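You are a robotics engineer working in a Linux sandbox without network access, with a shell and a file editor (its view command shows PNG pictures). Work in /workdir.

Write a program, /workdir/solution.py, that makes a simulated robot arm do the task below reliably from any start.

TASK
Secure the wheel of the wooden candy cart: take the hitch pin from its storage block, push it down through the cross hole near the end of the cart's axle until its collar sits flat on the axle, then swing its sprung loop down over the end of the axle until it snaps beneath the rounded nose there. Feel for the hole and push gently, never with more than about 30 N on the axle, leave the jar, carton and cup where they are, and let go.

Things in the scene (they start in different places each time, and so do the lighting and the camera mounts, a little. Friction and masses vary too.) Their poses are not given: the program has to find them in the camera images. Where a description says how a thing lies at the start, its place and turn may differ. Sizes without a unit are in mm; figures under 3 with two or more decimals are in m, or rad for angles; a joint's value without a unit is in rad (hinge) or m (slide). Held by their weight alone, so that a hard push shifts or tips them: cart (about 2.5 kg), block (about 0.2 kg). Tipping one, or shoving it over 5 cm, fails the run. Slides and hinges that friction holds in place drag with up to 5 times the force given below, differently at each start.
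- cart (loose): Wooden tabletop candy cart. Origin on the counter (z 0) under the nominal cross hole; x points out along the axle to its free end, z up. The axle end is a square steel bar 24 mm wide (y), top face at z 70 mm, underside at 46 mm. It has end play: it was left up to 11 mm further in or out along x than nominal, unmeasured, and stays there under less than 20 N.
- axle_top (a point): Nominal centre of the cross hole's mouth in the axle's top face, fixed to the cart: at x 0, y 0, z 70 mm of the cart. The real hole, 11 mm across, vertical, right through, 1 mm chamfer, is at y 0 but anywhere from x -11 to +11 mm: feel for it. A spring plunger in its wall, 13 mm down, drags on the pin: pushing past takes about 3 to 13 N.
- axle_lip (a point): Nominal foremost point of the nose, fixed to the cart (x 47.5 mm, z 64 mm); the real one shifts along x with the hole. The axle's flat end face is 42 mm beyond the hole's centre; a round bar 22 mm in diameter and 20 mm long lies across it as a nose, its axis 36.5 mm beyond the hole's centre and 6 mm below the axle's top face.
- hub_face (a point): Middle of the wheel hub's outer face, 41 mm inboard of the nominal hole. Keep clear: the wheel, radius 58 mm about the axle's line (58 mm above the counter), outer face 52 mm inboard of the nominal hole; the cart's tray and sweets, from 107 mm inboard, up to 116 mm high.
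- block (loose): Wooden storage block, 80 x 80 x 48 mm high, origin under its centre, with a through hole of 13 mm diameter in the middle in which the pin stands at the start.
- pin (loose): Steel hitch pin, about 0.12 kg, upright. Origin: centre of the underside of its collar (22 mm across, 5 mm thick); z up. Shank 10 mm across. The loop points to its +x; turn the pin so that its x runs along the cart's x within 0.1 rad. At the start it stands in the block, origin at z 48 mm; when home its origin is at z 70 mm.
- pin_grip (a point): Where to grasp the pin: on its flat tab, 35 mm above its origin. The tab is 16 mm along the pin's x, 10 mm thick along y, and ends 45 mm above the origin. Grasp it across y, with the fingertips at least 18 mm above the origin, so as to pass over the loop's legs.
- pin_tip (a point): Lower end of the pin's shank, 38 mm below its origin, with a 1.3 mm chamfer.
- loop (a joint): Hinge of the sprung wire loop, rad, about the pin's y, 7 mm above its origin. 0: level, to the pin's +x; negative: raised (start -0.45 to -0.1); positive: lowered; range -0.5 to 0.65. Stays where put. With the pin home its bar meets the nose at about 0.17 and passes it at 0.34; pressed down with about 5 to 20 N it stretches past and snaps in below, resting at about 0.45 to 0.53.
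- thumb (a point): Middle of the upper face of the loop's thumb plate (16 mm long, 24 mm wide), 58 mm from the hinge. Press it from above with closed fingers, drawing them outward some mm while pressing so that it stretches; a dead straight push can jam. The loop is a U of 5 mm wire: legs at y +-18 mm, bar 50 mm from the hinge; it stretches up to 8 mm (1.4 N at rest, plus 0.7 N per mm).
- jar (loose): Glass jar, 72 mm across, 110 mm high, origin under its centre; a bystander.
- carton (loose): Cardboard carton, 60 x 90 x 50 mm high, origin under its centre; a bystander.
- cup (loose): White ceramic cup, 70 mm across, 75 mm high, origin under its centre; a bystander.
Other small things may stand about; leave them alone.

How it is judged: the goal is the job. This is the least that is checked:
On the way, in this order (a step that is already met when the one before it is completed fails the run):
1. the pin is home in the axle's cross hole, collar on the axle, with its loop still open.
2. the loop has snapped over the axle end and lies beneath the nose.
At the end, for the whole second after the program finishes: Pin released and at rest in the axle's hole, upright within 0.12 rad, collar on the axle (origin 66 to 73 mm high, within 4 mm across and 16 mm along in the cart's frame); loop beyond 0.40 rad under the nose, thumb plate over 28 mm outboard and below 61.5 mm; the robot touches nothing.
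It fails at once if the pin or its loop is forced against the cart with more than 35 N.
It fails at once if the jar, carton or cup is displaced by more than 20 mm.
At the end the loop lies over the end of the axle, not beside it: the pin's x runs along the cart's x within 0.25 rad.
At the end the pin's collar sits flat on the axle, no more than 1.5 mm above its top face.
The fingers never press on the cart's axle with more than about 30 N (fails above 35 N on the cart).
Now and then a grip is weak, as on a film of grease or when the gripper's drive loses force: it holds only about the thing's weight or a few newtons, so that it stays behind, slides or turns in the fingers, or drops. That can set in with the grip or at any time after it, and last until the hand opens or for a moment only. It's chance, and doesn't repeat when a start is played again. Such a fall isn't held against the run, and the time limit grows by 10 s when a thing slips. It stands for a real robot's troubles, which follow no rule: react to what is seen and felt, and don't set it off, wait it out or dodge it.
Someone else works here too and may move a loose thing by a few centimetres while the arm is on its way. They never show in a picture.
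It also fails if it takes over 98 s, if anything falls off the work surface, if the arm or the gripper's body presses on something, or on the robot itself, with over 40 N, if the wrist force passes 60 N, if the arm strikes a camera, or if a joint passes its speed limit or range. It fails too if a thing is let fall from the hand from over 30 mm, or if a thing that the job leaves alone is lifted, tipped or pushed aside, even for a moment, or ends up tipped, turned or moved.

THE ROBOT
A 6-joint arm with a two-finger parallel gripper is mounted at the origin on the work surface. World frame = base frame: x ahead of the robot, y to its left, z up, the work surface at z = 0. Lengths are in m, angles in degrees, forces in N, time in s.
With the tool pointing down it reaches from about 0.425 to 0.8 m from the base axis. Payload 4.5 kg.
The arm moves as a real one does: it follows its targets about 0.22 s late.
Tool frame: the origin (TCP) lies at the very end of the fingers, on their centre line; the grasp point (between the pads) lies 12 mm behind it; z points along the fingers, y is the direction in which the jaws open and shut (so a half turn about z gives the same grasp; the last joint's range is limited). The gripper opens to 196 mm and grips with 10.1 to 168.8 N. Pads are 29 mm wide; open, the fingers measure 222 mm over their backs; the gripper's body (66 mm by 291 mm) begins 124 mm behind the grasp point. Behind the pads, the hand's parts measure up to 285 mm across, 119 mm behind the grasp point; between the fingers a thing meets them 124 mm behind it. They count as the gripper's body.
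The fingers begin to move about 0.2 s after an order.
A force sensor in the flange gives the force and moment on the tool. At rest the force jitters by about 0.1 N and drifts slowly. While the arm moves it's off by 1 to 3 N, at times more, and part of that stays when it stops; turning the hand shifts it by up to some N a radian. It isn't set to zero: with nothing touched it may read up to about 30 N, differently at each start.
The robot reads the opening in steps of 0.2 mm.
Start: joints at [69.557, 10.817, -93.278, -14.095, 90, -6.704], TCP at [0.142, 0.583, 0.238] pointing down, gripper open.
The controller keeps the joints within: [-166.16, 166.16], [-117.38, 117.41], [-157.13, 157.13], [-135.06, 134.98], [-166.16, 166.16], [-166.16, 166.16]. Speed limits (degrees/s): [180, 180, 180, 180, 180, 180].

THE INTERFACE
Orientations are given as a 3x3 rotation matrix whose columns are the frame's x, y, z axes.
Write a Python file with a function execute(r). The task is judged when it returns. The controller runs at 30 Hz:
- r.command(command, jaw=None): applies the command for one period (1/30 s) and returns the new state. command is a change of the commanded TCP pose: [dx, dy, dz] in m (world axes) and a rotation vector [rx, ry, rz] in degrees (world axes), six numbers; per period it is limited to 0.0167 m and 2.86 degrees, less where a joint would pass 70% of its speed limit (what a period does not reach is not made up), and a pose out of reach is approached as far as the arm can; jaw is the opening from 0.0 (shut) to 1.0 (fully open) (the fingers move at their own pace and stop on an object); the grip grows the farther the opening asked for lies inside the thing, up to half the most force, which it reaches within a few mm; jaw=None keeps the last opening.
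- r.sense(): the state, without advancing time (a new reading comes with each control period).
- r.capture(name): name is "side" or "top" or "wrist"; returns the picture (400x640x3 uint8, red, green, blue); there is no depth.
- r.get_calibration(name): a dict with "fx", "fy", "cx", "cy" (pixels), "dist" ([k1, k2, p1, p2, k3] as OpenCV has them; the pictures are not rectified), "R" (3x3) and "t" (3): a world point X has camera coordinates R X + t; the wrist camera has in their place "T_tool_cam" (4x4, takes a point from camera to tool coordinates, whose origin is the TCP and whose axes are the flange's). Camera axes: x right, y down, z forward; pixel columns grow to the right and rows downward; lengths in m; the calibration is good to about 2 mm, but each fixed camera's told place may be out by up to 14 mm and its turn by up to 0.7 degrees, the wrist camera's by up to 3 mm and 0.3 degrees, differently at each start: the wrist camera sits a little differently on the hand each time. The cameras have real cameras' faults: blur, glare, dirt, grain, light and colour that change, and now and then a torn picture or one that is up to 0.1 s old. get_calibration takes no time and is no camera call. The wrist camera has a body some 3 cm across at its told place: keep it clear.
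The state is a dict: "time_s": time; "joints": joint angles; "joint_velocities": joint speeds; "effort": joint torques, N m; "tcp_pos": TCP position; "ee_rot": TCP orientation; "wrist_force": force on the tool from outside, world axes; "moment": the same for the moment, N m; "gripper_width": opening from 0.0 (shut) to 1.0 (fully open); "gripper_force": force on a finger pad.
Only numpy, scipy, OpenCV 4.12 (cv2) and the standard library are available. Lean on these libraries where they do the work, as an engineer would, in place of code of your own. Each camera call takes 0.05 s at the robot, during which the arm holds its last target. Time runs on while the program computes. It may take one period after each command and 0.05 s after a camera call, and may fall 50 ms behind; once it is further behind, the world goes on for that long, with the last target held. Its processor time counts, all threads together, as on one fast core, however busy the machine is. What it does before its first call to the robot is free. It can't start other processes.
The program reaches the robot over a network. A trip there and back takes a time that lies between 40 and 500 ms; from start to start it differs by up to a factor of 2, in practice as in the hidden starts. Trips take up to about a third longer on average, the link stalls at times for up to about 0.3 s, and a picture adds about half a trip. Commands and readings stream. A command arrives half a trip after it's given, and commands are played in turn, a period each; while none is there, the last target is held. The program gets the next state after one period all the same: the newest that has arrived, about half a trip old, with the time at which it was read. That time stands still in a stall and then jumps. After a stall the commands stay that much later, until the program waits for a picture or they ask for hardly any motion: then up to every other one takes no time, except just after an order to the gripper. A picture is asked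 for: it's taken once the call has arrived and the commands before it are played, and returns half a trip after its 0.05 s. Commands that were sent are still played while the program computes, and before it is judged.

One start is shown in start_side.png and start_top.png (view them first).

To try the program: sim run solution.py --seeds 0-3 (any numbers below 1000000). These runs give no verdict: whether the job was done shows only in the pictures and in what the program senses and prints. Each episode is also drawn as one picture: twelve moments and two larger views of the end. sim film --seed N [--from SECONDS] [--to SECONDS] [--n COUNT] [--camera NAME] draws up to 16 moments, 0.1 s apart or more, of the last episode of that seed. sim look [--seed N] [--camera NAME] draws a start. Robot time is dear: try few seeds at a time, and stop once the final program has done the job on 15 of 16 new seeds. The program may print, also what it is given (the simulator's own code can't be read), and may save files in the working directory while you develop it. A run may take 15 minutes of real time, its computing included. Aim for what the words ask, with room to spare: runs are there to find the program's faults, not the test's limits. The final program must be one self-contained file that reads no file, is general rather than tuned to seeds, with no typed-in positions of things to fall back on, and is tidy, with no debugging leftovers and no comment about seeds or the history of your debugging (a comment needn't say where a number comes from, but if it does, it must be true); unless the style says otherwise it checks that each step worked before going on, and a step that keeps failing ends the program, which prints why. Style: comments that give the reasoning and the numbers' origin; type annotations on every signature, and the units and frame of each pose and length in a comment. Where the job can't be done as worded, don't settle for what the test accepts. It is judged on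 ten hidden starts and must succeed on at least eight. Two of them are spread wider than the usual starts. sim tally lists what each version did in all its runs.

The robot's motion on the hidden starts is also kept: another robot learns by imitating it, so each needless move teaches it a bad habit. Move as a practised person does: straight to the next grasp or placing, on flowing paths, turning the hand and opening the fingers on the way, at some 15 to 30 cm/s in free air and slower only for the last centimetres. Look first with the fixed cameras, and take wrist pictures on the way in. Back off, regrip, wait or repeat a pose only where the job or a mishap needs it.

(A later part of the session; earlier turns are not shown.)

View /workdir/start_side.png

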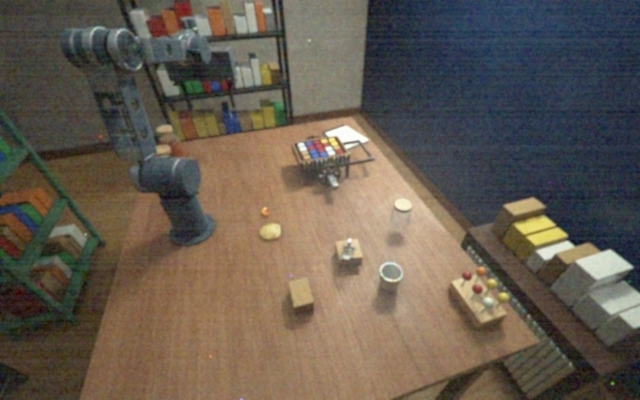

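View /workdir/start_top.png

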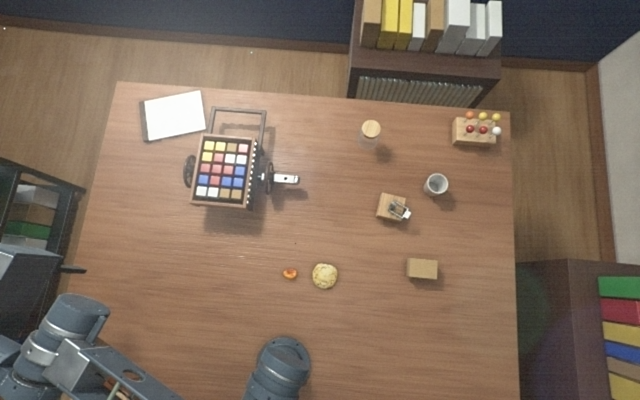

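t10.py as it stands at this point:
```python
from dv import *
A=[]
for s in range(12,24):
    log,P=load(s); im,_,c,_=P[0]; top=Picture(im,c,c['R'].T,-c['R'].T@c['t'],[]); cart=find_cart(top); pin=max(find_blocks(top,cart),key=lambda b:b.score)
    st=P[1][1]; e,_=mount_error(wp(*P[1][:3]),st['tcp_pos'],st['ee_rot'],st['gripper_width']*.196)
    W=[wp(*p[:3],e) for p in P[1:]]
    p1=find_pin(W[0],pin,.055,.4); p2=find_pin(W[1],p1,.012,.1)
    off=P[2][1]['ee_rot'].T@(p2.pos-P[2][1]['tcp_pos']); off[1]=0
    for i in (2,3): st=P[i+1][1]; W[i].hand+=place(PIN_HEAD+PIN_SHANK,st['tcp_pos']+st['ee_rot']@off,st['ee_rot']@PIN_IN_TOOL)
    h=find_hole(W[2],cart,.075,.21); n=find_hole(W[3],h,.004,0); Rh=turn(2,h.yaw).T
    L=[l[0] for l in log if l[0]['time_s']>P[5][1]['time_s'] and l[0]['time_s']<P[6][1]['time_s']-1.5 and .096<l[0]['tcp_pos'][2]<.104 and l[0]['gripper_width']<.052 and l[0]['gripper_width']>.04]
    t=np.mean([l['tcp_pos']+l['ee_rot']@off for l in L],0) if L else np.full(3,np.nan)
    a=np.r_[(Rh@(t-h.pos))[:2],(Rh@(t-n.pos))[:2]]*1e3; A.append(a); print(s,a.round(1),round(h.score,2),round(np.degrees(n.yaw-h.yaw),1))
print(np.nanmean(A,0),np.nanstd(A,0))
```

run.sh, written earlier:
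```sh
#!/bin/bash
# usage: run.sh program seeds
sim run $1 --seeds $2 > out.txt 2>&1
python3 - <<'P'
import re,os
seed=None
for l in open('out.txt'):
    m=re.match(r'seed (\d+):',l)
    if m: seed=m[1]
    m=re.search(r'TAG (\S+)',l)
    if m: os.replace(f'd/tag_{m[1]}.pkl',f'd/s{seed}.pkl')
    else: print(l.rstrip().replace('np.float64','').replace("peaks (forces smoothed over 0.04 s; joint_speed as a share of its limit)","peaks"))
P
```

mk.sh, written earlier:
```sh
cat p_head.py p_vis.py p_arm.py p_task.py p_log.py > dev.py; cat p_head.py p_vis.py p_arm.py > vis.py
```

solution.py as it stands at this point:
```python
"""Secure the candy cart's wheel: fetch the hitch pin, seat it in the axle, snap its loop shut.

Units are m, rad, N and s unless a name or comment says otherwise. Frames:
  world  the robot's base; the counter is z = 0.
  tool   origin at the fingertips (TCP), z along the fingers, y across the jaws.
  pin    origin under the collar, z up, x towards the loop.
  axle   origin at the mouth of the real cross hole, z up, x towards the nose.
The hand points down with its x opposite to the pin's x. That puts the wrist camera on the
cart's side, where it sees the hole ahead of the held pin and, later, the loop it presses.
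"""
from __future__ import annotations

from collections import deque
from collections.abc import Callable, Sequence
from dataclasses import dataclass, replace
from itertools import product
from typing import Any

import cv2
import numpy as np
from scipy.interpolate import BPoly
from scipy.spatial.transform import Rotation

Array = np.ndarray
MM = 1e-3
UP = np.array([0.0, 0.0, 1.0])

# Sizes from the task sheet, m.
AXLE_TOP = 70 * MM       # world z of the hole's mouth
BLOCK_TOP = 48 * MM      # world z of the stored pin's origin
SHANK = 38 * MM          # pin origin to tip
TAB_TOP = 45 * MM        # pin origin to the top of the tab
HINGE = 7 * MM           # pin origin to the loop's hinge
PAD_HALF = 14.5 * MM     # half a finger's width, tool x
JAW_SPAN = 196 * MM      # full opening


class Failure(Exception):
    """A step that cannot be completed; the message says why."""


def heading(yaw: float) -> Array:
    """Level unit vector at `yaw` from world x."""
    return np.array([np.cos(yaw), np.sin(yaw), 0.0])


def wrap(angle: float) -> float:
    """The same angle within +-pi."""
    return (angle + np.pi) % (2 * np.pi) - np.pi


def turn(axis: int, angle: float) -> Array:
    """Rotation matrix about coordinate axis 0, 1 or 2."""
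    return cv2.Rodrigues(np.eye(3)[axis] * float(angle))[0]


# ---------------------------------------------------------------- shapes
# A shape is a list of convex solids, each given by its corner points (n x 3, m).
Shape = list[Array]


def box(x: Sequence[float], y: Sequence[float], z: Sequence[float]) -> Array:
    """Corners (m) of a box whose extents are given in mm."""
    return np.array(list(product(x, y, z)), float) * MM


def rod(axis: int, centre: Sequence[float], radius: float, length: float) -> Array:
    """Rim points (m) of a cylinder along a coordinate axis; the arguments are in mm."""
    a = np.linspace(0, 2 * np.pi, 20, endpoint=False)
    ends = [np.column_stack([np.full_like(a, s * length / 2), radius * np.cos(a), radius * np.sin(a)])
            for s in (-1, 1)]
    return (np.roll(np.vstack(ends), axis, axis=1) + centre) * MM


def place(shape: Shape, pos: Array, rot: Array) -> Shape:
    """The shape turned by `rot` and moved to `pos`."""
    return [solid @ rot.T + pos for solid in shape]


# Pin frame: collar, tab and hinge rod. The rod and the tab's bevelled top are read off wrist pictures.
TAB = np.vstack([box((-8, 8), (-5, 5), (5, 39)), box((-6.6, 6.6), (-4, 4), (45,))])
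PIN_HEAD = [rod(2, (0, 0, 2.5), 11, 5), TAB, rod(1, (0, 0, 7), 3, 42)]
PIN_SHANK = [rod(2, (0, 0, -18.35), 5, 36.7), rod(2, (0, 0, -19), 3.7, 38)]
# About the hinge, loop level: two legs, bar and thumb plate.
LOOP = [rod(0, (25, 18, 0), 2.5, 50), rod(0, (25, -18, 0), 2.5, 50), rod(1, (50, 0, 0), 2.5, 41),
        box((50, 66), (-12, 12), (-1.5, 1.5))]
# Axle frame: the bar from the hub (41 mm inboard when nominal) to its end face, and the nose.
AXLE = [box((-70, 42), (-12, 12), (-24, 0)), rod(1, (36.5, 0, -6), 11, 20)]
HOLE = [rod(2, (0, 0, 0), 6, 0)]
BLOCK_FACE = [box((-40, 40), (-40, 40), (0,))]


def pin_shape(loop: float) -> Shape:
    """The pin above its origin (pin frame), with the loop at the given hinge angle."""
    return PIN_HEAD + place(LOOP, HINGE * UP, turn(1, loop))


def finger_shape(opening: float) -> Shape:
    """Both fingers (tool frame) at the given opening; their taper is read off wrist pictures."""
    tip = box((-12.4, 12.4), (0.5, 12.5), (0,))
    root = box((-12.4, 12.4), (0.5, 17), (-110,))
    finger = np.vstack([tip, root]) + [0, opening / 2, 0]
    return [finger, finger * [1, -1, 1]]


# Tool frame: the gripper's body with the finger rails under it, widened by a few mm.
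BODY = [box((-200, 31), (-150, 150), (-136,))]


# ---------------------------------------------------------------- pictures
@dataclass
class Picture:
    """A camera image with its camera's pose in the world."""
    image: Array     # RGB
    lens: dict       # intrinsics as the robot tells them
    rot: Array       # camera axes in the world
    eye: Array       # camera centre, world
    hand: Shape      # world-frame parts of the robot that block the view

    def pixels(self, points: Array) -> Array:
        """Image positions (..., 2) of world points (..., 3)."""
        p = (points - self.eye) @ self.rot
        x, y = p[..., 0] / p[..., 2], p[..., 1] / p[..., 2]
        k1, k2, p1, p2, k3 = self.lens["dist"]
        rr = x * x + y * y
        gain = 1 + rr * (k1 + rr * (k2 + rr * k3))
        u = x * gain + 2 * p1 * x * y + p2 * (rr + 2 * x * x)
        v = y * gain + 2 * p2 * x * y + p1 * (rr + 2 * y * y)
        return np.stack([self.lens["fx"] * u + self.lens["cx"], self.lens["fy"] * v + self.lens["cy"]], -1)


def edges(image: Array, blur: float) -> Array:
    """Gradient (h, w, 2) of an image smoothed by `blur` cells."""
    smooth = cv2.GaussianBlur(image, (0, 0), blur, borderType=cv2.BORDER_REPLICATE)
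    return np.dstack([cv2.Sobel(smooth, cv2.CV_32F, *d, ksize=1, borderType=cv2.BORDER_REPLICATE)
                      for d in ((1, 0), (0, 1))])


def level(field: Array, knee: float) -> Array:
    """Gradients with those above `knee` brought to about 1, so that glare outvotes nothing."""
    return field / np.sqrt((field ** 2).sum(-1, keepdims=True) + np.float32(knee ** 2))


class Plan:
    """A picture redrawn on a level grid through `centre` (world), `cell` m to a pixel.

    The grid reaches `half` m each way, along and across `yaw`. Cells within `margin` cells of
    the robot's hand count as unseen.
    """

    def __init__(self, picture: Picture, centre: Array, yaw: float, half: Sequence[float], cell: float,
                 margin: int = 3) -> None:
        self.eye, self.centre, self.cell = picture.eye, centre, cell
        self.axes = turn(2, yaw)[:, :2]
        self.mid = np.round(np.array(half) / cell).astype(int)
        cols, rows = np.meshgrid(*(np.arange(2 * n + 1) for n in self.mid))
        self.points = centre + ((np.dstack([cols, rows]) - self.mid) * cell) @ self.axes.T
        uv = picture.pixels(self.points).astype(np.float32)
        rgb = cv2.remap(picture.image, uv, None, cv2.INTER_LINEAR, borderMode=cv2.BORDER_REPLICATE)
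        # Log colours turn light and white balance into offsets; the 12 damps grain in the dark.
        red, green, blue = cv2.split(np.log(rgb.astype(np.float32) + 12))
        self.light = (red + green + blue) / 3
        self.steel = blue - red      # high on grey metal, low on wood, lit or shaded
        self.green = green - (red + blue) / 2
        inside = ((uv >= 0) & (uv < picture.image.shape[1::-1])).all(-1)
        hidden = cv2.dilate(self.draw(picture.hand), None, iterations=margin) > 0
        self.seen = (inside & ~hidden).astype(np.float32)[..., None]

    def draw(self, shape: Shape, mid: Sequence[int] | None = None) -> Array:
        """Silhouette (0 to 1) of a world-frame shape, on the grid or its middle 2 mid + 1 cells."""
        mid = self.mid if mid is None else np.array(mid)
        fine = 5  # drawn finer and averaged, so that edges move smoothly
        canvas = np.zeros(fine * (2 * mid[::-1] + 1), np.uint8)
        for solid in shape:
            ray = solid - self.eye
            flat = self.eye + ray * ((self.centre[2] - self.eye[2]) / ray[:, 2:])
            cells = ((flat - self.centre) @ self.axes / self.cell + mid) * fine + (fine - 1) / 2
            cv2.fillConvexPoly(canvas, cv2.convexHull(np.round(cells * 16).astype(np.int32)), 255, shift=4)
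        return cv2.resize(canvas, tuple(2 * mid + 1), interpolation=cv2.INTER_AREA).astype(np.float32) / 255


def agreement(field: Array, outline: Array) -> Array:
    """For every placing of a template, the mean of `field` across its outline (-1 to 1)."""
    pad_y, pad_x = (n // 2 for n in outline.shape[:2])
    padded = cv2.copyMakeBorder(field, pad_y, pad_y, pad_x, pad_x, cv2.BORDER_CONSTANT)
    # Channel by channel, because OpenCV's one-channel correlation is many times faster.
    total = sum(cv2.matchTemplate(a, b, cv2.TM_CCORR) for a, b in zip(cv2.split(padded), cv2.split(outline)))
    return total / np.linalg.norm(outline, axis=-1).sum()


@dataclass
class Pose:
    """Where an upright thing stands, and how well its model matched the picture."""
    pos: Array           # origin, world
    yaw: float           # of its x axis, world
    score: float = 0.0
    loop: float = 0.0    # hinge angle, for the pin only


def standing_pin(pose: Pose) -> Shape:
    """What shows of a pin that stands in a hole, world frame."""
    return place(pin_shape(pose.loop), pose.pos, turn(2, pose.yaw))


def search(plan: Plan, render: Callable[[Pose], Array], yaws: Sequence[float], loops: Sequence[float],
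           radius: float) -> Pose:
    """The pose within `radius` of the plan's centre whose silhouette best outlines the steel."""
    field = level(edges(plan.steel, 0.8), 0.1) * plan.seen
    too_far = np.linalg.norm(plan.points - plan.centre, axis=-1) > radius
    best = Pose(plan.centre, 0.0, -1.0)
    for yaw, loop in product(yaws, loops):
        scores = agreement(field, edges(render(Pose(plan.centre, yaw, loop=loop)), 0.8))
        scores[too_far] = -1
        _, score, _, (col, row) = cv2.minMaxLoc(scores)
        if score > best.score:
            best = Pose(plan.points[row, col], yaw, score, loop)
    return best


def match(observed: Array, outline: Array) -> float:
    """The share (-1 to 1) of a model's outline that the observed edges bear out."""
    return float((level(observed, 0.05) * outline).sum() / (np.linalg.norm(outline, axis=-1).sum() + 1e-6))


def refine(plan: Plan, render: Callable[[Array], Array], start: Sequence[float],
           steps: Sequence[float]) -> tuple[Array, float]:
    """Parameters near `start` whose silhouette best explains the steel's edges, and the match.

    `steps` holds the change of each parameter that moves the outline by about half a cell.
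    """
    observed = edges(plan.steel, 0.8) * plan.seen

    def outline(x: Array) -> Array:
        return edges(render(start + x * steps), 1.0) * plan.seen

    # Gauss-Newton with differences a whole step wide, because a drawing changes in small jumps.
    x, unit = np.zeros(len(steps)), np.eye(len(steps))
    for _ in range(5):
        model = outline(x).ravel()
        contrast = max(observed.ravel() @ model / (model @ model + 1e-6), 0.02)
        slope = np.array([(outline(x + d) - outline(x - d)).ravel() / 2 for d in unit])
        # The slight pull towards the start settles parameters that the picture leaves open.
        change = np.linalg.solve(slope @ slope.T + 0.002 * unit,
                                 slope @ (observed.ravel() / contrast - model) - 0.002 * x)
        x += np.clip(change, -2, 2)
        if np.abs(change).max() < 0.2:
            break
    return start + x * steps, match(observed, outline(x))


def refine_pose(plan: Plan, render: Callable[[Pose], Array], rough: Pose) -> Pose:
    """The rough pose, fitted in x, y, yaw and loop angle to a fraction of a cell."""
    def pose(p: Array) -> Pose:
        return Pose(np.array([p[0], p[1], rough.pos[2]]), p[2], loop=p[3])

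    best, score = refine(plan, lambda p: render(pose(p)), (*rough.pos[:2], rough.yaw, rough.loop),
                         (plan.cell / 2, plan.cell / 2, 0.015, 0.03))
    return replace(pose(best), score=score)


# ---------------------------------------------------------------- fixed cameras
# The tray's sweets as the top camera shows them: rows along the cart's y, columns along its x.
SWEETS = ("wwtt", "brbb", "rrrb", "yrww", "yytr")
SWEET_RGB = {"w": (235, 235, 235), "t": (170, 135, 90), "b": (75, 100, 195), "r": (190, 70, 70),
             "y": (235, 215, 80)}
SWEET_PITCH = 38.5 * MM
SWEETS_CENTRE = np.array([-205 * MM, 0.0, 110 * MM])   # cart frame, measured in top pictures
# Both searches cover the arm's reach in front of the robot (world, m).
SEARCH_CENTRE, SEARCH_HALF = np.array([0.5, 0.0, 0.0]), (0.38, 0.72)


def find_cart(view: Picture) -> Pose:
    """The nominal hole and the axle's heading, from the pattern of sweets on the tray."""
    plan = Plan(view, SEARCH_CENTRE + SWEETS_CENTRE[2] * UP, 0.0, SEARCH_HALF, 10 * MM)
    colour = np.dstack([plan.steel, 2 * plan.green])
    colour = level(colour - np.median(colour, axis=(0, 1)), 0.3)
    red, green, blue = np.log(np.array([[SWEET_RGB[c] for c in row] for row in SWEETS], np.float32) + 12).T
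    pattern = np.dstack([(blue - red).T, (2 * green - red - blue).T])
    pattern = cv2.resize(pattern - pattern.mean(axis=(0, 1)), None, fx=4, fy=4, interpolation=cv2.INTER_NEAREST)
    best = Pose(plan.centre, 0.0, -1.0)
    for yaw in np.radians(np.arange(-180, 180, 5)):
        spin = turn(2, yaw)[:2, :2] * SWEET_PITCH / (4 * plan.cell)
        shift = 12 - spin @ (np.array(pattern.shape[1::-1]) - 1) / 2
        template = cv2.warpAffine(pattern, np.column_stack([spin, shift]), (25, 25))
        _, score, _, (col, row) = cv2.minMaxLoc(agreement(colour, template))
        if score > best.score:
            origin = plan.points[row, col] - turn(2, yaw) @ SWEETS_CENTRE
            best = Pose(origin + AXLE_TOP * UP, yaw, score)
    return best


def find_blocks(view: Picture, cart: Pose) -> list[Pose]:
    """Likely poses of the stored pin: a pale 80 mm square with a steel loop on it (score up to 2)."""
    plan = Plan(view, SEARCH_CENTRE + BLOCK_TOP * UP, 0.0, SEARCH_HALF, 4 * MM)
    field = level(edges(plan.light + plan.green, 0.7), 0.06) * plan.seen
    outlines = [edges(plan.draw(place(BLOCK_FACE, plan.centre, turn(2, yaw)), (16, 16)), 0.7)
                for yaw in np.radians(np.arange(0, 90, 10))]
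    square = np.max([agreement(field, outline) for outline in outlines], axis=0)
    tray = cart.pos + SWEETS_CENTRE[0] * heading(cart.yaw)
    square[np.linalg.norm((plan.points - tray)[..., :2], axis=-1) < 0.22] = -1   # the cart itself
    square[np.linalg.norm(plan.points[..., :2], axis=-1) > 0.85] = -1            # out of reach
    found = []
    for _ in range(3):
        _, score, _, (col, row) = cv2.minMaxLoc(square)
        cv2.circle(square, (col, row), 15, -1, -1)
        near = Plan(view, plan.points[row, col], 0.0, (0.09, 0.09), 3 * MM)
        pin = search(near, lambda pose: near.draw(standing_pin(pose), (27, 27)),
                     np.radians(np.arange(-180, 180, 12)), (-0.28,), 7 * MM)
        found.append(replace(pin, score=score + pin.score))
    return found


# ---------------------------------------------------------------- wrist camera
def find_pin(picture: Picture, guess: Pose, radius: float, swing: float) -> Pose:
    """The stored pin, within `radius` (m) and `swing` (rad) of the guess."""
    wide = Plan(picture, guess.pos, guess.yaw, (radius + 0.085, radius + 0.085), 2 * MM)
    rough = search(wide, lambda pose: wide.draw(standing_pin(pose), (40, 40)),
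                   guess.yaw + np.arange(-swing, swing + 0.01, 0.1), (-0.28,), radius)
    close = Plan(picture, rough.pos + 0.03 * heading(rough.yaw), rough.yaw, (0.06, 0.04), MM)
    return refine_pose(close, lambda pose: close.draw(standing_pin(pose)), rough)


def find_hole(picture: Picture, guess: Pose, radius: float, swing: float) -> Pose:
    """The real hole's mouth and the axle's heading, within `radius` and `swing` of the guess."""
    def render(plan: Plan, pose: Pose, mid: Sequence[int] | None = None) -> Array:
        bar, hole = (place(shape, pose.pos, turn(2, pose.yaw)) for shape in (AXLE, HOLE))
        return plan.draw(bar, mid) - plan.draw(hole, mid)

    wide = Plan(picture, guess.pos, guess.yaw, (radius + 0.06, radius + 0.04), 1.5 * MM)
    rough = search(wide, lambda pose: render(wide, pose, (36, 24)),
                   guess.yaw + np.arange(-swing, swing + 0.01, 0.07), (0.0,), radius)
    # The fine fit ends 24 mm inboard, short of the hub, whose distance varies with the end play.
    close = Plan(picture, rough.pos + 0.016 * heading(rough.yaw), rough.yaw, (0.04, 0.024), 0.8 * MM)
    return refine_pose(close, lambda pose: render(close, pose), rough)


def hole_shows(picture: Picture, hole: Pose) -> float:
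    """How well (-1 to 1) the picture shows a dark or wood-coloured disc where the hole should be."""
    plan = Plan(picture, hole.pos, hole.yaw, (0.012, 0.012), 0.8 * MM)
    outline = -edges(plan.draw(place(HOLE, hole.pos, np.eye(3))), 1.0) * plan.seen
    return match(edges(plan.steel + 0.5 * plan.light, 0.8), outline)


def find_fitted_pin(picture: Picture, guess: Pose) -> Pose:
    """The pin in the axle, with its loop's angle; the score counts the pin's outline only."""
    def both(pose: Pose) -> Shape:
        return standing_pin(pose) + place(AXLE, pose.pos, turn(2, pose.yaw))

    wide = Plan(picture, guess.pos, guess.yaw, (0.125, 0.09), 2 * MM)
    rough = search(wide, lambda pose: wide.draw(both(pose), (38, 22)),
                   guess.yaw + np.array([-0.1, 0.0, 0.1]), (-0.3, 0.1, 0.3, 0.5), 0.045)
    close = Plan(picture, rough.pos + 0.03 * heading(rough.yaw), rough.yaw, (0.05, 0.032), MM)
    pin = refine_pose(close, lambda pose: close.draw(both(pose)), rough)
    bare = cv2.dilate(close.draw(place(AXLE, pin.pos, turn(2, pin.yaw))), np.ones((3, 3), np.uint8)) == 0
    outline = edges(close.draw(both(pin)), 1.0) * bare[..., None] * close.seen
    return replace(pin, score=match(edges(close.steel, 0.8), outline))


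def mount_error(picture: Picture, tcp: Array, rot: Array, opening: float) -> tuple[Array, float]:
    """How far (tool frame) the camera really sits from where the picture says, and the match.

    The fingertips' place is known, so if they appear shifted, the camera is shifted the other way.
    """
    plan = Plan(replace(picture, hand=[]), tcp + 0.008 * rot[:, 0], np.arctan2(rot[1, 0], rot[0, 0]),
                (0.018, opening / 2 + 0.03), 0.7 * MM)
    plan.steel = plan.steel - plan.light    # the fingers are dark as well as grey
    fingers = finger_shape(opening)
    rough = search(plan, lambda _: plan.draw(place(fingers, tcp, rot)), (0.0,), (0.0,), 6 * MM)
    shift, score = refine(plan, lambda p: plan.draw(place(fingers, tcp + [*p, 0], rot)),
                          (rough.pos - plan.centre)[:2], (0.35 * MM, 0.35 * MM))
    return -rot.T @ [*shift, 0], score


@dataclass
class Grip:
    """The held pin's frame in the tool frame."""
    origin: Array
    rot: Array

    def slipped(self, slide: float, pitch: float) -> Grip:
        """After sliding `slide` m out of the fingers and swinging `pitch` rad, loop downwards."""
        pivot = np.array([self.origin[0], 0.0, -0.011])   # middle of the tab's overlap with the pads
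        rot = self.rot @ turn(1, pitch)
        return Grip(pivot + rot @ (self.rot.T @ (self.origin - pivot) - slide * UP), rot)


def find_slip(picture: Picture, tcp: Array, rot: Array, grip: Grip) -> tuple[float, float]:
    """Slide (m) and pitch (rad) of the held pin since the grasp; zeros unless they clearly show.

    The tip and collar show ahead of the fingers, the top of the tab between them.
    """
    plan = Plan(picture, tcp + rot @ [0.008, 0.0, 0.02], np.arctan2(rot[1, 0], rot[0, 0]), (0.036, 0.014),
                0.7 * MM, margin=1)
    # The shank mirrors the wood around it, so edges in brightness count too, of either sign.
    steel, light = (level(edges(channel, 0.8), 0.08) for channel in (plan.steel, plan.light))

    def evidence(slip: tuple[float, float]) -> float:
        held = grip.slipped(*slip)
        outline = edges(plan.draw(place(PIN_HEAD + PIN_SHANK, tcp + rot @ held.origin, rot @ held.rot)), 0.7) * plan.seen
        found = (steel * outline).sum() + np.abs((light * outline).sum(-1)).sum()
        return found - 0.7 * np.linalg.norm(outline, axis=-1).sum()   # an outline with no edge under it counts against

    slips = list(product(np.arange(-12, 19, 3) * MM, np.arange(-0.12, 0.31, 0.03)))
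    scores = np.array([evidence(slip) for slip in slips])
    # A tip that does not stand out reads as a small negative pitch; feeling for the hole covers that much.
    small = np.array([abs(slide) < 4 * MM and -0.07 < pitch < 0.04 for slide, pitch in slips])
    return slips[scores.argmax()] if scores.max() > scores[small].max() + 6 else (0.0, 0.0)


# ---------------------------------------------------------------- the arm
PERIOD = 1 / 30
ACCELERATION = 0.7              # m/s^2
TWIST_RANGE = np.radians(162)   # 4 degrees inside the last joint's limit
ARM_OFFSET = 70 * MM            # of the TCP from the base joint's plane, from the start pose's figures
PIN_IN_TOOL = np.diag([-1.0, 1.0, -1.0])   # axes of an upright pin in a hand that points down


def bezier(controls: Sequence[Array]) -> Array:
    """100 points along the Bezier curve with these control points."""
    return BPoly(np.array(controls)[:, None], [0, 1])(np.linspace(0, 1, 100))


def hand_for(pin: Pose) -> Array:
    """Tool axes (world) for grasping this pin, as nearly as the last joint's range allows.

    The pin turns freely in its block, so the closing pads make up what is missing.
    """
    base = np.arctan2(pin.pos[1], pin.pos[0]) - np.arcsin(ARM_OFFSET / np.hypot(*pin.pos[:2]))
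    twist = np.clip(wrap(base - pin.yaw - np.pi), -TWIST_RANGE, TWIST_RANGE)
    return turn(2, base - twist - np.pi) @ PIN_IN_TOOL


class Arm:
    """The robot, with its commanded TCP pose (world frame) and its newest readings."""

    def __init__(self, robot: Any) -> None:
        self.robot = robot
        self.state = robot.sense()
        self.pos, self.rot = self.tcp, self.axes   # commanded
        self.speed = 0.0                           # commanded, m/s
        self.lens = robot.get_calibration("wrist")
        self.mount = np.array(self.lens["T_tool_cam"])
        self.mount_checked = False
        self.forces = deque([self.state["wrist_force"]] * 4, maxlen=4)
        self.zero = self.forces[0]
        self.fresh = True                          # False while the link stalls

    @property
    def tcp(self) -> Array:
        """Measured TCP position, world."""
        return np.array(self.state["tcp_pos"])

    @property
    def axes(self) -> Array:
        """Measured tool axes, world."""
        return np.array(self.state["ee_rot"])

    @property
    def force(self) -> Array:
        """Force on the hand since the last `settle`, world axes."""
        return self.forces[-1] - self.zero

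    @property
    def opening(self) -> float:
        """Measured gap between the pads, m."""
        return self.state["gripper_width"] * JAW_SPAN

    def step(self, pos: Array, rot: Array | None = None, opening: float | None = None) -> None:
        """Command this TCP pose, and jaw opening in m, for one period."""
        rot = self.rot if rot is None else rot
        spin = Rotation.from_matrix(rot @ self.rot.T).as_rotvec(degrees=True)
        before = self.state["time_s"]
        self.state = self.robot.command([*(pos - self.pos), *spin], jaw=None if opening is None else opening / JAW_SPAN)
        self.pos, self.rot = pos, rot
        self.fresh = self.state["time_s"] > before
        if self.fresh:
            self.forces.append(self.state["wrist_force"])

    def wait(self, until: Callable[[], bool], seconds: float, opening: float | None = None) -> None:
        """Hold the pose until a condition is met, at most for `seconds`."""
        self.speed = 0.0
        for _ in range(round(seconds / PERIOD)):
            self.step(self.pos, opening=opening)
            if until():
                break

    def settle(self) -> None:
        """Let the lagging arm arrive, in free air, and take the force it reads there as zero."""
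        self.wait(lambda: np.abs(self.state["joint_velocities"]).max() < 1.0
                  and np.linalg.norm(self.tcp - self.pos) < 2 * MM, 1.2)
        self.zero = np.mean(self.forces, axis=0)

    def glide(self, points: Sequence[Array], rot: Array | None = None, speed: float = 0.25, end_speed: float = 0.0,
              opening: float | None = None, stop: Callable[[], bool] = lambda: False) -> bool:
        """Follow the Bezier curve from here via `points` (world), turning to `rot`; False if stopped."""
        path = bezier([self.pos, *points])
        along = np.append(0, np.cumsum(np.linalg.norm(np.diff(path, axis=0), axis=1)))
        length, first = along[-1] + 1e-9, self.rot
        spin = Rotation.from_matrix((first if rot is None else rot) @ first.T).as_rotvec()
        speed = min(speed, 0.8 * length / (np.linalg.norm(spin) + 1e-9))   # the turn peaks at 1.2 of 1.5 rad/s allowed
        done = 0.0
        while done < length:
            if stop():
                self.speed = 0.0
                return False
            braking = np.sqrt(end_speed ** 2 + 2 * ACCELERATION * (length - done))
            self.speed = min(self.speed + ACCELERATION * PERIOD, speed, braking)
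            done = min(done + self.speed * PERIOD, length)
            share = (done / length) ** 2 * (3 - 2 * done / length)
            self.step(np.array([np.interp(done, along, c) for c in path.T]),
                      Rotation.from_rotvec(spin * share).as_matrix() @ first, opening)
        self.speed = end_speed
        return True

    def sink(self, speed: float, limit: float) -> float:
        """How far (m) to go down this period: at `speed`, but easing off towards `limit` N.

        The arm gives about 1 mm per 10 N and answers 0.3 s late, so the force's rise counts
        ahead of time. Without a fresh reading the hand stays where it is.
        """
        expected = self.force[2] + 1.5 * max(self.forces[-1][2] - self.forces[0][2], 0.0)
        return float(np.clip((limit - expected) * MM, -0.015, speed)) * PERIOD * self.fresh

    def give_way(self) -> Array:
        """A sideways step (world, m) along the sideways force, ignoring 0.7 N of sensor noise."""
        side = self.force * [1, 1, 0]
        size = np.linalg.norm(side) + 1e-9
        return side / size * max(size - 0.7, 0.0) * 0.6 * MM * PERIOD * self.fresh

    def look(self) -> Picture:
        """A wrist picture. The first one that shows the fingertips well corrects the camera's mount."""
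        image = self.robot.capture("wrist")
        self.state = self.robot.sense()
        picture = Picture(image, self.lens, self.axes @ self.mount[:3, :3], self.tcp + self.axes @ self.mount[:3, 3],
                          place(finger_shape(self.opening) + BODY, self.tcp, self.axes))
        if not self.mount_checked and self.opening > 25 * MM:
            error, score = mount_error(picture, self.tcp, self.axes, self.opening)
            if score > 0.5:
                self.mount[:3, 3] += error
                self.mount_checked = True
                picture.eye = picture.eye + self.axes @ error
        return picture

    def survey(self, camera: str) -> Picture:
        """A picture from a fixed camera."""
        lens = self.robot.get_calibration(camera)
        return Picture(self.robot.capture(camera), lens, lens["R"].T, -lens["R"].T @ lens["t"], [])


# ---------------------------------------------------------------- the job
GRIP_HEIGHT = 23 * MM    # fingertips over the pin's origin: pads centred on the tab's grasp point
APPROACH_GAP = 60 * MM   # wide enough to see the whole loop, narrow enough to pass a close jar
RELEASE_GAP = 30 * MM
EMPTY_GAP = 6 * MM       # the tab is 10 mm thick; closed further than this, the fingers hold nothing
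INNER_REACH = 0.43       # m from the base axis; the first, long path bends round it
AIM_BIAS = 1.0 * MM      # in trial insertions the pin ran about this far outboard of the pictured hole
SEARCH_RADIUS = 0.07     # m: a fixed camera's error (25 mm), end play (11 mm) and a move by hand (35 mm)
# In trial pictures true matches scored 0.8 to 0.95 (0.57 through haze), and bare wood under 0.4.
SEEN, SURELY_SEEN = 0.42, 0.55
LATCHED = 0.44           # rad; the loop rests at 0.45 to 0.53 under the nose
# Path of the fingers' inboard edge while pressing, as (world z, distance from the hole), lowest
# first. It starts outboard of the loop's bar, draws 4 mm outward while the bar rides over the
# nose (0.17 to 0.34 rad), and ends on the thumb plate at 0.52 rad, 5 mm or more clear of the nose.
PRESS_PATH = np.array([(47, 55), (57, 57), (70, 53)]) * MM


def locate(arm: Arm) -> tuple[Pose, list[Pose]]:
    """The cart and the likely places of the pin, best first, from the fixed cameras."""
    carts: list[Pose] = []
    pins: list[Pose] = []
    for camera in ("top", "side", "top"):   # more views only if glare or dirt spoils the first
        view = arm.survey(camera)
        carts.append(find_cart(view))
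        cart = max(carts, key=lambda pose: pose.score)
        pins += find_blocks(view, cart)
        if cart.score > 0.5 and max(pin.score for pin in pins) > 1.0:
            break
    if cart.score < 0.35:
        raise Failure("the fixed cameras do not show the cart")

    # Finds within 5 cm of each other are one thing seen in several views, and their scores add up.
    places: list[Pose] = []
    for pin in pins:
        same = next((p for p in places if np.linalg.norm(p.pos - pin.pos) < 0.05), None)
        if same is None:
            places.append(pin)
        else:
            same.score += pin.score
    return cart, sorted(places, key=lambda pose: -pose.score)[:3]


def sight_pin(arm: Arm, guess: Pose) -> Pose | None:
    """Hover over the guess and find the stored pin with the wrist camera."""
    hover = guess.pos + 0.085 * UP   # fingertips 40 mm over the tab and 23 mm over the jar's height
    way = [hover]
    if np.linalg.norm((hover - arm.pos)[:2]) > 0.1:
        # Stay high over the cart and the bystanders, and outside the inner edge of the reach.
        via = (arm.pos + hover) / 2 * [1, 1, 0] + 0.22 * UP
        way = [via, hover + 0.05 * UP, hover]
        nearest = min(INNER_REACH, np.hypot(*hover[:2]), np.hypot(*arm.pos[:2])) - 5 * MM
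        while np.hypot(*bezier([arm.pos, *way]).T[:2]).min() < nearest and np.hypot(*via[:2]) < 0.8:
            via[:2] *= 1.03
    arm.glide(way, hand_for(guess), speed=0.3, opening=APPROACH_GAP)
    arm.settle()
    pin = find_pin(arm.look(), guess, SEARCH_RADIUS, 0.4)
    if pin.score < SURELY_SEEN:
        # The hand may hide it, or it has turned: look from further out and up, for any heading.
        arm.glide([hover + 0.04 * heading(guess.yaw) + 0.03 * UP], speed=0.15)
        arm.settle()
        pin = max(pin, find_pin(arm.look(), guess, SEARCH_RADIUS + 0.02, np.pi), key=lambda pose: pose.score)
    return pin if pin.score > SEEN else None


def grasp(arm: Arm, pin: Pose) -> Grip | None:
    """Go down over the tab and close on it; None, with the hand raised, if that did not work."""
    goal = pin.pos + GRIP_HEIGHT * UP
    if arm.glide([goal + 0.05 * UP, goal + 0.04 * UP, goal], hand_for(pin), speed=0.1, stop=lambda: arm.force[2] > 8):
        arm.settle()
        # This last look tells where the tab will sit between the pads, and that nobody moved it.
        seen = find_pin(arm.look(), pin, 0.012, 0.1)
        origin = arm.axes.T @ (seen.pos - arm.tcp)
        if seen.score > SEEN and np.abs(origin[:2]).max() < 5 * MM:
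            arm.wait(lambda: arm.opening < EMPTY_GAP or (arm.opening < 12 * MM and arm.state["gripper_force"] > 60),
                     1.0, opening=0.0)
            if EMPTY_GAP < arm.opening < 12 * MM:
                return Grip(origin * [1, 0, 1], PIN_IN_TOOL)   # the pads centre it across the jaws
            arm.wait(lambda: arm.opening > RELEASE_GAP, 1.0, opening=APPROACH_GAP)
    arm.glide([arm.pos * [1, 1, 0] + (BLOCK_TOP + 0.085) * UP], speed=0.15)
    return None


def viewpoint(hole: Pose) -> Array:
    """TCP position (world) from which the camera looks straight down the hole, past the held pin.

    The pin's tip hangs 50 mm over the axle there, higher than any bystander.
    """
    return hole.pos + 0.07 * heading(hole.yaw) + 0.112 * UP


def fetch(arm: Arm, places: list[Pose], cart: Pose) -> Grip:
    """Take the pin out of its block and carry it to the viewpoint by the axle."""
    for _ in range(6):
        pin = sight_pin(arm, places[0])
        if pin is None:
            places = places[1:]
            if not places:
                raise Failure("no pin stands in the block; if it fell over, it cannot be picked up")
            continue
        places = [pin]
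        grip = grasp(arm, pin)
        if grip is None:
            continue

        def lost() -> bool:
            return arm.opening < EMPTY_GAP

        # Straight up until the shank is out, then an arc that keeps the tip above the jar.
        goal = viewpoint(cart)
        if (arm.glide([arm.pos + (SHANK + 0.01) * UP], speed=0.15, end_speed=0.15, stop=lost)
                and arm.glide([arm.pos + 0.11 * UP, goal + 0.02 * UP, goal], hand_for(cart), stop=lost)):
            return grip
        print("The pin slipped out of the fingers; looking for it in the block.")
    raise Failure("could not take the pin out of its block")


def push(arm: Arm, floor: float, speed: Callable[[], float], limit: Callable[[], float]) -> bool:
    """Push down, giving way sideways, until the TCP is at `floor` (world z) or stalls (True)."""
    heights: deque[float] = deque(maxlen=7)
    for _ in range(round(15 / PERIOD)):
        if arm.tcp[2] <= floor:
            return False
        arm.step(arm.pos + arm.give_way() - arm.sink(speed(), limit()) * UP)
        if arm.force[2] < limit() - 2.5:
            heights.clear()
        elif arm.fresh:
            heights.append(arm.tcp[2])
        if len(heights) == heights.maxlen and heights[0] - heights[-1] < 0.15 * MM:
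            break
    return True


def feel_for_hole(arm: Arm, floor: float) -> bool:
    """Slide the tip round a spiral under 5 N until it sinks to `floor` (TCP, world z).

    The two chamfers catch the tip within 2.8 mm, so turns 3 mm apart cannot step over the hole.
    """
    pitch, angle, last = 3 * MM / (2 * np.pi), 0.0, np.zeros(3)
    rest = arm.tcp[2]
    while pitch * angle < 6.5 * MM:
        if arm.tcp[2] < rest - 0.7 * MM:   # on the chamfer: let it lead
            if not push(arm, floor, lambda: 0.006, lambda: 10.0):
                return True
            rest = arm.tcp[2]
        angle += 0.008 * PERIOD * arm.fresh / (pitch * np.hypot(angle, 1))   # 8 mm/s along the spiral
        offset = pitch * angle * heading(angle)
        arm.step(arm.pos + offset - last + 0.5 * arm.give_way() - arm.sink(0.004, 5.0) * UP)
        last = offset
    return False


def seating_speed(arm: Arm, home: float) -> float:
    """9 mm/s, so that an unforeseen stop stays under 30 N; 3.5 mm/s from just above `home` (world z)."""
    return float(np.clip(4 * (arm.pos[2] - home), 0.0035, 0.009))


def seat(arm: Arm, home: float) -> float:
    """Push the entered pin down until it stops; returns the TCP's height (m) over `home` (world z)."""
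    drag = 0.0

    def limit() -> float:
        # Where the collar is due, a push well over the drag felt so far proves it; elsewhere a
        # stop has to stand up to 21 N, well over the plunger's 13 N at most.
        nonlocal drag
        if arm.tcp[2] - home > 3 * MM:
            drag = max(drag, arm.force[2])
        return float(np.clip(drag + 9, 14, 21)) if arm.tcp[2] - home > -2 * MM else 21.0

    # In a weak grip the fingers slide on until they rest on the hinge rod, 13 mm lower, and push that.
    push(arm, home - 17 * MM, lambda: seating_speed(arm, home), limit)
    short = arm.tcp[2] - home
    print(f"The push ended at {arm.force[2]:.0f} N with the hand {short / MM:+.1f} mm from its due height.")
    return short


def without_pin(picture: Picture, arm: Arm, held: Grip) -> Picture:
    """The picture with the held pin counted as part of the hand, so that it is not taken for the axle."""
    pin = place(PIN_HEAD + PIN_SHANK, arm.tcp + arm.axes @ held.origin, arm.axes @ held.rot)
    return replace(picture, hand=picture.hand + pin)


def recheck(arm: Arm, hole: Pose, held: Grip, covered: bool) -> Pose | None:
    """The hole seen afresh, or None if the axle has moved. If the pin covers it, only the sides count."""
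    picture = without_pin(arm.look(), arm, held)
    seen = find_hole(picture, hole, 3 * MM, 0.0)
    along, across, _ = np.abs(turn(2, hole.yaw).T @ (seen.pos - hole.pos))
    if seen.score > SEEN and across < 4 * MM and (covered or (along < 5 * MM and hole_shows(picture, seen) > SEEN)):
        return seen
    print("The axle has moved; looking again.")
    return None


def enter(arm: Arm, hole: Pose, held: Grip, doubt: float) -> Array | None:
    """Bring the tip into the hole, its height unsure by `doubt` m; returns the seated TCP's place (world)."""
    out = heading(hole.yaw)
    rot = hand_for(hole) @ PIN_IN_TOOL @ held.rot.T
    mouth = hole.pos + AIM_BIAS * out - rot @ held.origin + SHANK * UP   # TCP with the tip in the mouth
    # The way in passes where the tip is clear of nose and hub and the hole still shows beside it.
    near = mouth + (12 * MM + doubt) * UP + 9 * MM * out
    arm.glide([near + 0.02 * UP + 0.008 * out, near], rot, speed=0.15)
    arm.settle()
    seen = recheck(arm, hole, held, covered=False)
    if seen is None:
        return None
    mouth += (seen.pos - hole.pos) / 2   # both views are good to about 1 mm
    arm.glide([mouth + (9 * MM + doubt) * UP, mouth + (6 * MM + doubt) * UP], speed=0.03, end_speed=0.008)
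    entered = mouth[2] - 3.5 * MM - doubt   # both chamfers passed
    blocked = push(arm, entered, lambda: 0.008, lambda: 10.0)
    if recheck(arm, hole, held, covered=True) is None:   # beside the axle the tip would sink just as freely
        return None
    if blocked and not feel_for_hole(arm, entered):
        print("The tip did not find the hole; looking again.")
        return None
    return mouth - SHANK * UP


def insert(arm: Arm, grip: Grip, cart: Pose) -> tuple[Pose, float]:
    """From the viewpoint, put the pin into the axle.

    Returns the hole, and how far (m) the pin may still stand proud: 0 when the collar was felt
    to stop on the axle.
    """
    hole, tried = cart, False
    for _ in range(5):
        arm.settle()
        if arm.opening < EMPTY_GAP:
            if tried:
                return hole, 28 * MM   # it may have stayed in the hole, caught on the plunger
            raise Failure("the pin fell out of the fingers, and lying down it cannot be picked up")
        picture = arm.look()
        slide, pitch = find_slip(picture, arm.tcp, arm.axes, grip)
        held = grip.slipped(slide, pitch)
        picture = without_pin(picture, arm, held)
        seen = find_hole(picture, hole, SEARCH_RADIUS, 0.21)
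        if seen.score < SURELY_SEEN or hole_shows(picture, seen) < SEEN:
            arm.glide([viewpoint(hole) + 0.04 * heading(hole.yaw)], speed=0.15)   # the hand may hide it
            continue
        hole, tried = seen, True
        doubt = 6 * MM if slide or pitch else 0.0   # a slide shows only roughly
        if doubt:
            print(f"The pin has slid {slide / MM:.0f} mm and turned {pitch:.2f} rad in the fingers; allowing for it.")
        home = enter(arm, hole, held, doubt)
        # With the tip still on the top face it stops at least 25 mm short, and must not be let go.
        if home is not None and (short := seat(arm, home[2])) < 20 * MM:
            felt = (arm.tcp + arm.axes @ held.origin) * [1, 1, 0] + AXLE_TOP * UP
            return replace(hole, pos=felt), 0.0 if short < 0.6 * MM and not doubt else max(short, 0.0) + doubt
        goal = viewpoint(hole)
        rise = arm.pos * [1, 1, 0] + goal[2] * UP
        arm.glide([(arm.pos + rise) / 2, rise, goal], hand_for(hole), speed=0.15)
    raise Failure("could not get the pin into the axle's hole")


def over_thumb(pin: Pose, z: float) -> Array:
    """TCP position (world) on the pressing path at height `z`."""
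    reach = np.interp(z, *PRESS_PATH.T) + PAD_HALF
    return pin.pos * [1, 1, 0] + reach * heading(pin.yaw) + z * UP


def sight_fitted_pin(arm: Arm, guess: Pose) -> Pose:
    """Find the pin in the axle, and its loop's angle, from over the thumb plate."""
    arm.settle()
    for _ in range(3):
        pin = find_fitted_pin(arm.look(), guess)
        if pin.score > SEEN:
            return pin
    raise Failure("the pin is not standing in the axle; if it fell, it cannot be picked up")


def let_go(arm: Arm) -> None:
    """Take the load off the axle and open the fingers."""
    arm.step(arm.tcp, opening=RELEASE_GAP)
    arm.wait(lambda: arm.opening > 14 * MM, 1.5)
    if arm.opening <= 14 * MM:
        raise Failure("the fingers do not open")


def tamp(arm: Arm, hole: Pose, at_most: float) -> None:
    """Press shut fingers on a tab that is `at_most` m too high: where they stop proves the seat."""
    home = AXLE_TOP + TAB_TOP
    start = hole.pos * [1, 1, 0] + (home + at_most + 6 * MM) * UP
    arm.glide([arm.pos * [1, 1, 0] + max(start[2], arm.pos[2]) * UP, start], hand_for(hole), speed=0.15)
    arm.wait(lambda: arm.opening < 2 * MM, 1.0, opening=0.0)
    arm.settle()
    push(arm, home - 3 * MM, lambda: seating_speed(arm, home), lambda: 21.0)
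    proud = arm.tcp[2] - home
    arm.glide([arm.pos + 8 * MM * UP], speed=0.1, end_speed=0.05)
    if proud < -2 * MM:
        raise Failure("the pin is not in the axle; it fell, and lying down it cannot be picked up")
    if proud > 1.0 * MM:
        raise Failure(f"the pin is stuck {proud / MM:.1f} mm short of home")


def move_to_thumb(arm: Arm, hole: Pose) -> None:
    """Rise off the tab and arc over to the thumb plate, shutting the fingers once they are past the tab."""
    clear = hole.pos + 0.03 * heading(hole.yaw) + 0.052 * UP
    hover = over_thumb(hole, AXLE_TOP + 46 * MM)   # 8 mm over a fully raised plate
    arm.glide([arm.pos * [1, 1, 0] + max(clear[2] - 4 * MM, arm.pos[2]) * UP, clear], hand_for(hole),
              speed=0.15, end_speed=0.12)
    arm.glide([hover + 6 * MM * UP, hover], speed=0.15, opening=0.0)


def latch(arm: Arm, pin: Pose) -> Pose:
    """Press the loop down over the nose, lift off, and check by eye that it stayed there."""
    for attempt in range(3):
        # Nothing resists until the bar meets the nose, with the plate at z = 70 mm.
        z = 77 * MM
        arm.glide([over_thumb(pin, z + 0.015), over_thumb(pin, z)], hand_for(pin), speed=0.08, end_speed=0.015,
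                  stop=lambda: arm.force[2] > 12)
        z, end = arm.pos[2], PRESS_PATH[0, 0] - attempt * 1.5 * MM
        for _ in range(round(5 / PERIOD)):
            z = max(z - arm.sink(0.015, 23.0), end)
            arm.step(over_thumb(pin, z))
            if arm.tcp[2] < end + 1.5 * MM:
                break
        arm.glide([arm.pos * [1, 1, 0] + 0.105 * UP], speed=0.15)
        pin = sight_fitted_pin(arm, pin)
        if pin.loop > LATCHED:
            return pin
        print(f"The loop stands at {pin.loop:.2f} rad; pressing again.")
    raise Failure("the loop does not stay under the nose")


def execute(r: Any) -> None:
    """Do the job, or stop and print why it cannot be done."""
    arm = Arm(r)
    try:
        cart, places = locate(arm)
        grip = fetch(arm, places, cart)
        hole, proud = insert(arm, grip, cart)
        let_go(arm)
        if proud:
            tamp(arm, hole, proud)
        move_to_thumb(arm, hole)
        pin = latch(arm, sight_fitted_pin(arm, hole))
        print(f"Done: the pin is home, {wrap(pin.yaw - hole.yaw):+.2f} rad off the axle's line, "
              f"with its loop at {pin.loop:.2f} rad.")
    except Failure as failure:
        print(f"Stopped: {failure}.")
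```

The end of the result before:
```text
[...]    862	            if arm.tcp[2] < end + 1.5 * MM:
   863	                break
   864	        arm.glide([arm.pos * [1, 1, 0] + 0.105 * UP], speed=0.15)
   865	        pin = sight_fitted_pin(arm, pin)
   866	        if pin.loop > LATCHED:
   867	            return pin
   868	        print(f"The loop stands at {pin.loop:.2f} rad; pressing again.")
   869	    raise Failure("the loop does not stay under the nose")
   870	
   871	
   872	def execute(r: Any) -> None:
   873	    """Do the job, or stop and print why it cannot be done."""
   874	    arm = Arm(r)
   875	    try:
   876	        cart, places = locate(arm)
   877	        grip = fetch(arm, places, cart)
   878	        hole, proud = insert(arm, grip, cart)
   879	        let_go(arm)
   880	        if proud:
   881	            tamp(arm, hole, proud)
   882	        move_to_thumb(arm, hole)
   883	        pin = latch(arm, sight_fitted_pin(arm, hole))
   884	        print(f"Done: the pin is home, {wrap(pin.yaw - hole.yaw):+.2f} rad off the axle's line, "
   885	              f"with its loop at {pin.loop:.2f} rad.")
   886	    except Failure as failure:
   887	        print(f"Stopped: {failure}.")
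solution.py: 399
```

```bash
cd /workdir; python3 - <<'E'
def rep(a,b):
    global s
    assert s.count(a)==1,a
    s=s.replace(a,b)
s=open('p_vis.py').read()
a=s.index("\n    def pixels("); b=s.index("\n\ndef edges(")
open('dv.py','a').write("\nclass _P:"+s[a:b]+"\nPicture.pixels=_P.pixels\n")
s=s[:a]+s[b:]
rep('''        uv = picture.pixels(self.points).astype(np.float32)
''','''        # Grid cells map to camera rays by a homography, which OpenCV takes in place of a rectifying turn.
        to_camera = picture.rot.T @ np.column_stack([self.axes * cell, self.points[0, 0] - picture.eye])
        lens = picture.lens
        matrix = np.array([[lens["fx"], 0, lens["cx"]], [0, lens["fy"], lens["cy"]], [0, 0, 1]])
        uv, _ = cv2.initUndistortRectifyMap(matrix, np.array(lens["dist"]), np.linalg.inv(to_camera), np.eye(3),
                                            cols.shape[::-1], cv2.CV_32FC2)
''')
rep("# Axle frame: the bar from the hub (41 mm inboard when nominal) to its end face, and the nose.","# Axle frame: the bar and the nose. The bar runs on inboard past every template's edge, because\n# where the hub cuts it off depends on the end play. The hole is drawn to the middle of its chamfer.")
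rep("# Tool frame: the gripper's body with the finger rails under it, widened by a few mm.","# Tool frame: the underside of the gripper's body, which hides the bottom of every wrist picture.")
rep("their taper is read off wrist pictures.","sizes are averages from wrist pictures.")
rep('''        return found - 0.7 * np.linalg.norm(outline, axis=-1).sum()   # an outline with no edge under it counts against''','''        return found - 0.7 * np.linalg.norm(outline, axis=-1).sum()   # outline with no edge under it counts against''')
rep('''        outline = edges(plan.draw(place(PIN_HEAD + PIN_SHANK, tcp + rot @ held.origin, rot @ held.rot)), 0.7) * plan.seen''','''        outline = edges(plan.draw(held.shape(tcp, rot)), 0.7) * plan.seen''')
rep('''    def slipped(self''','''    def shape(self, tcp: Array, rot: Array) -> Shape:
        """The held pin without its loop (world frame), for a hand at this world pose."""
        return place(PIN_HEAD + PIN_SHANK, tcp + rot @ self.origin, rot @ self.rot)

    def slipped(self''')
rep("    origin: Array\n    rot: Array\n","    origin: Array    # the pin's origin, tool frame\n    rot: Array       # the pin's axes, tool frame\n")
open('p_vis.py','w').write(s)
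s=open('p_task.py').read()
rep('''    pin = place(PIN_HEAD + PIN_SHANK, arm.tcp + arm.axes @ held.origin, arm.axes @ held.rot)
    return replace(picture, hand=picture.hand + pin)''','''    return replace(picture, hand=picture.hand + held.shape(arm.tcp, arm.axes))''')
rep("# Nothing resists until the bar meets the nose, with the plate at z = 70 mm.","# Only the hinge's friction resists until the bar meets the nose, with the plate near z = 70 mm.")
rep("    push(arm, home - 17 * MM, lambda: seating_speed(arm, home), limit)\n","    if not push(arm, home - 17 * MM, lambda: seating_speed(arm, home), limit):\n        print(\"The push met no stop; looking again.\")\n        return np.inf\n")
rep('''"""Push the entered pin down until it stops; returns the TCP's height (m) over `home` (world z)."""''','''"""Push the entered pin until it stops; returns the TCP's height (m) over `home` (world z), inf if no stop."""''')
open('p_task.py','w').write(s)
E
sh mk.sh; python3 t10.py | tail -1; awk 'length>120{print FILENAME": "FNR}' solution.py; sed -n 272,420p solution.py | head -60
sed 's/return mouth - SHANK \* UP/return mouth - (SHANK+.009) * UP/' dev.py > i_stop.py; ./run.sh i_stop.py 11 | grep -E "seed|peaks|push|tamp|Done|Stop"
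```

```text
[1.1915 0.3267 1.6808 0.0629] [0.8734 0.4059 0.9964 0.2263]
    red, green, blue = np.log(np.array([[SWEET_RGB[c] for c in row] for row in SWEETS], np.float32) + 12).T
    pattern = np.dstack([(blue - red).T, (2 * green - red - blue).T])
    pattern = cv2.resize(pattern - pattern.mean(axis=(0, 1)), None, fx=4, fy=4, interpolation=cv2.INTER_NEAREST)
    best = Pose(plan.centre, 0.0, -1.0)
    for yaw in np.radians(np.arange(-180, 180, 5)):
        spin = turn(2, yaw)[:2, :2] * SWEET_PITCH / (4 * plan.cell)
        shift = 12 - spin @ (np.array(pattern.shape[1::-1]) - 1) / 2
        template = cv2.warpAffine(pattern, np.column_stack([spin, shift]), (25, 25))
        _, score, _, (col, row) = cv2.minMaxLoc(agreement(colour, template))
        if score > best.score:
            origin = plan.points[row, col] - turn(2, yaw) @ SWEETS_CENTRE
            best = Pose(origin + AXLE_TOP * UP, yaw, score)
    return best


def find_blocks(view: Picture, cart: Pose) -> list[Pose]:
    """Likely poses of the stored pin: a pale 80 mm square with a steel loop on it (score up to 2)."""
    plan = Plan(view, SEARCH_CENTRE + BLOCK_TOP * UP, 0.0, SEARCH_HALF, 4 * MM)
    field = level(edges(plan.light + plan.green, 0.7), 0.06) * plan.seen
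    outlines = [edges(plan.draw(place(BLOCK_FACE, plan.centre, turn(2, yaw)), (16, 16)), 0.7)
                for yaw in np.radians(np.arange(0, 90, 10))]
    square = np.max([agreement(field, outline) for outline in outlines], axis=0)
    tray = cart.pos + SWEETS_CENTRE[0] * heading(cart.yaw)
    square[np.linalg.norm((plan.points - tray)[..., :2], axis=-1) < 0.22] = -1   # the cart itself
    square[np.linalg.norm(plan.points[..., :2], axis=-1) > 0.85] = -1            # out of reach
    found = []
    for _ in range(3):
        _, score, _, (col, row) = cv2.minMaxLoc(square)
        cv2.circle(square, (col, row), 15, -1, -1)
        near = Plan(view, plan.points[row, col], 0.0, (0.09, 0.09), 3 * MM)
        pin = search(near, lambda pose: near.draw(standing_pin(pose), (27, 27)),
                     np.radians(np.arange(-180, 180, 12)), (-0.28,), 7 * MM)
        found.append(replace(pin, score=score + pin.score))
    return found


# ---------------------------------------------------------------- wrist camera
def find_pin(picture: Picture, guess: Pose, radius: float, swing: float) -> Pose:
    """The stored pin, within `radius` (m) and `swing` (rad) of the guess."""
    wide = Plan(picture, guess.pos, guess.yaw, (radius + 0.085, radius + 0.085), 2 * MM)
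    rough = search(wide, lambda pose: wide.draw(standing_pin(pose), (40, 40)),
                   guess.yaw + np.arange(-swing, swing + 0.01, 0.1), (-0.28,), radius)
    close = Plan(picture, rough.pos + 0.03 * heading(rough.yaw), rough.yaw, (0.06, 0.04), MM)
    return refine_pose(close, lambda pose: close.draw(standing_pin(pose)), rough)


def find_hole(picture: Picture, guess: Pose, radius: float, swing: float) -> Pose:
    """The real hole's mouth and the axle's heading, within `radius` and `swing` of the guess."""
    def render(plan: Plan, pose: Pose, mid: Sequence[int] | None = None) -> Array:
        bar, hole = (place(shape, pose.pos, turn(2, pose.yaw)) for shape in (AXLE, HOLE))
        return plan.draw(bar, mid) - plan.draw(hole, mid)

    wide = Plan(picture, guess.pos, guess.yaw, (radius + 0.06, radius + 0.04), 1.5 * MM)
    rough = search(wide, lambda pose: render(wide, pose, (36, 24)),
                   guess.yaw + np.arange(-swing, swing + 0.01, 0.07), (0.0,), radius)
    # The fine fit ends 24 mm inboard, short of the hub, whose distance varies with the end play.
    close = Plan(picture, rough.pos + 0.016 * heading(rough.yaw), rough.yaw, (0.04, 0.024), 0.8 * MM)
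    return refine_pose(close, lambda pose: render(close, pose), rough)


seed 11: ran (27.96 s, 0.45 s of it while the program computed)
  peaks: {'wrist_N': 32.96, 'joint_speed': 0.22}
    The push ended at 26 N with the hand +7.7 mm from its due height.
    21.0 tamp -0.210 [-8.3  1.1 24.3]
    Done: the pin is home, +0.00 rad off the axle's line, with its loop at 0.52 rad.
seed 11 drawn, picture: /workdir/pics/film_55_11.png
```

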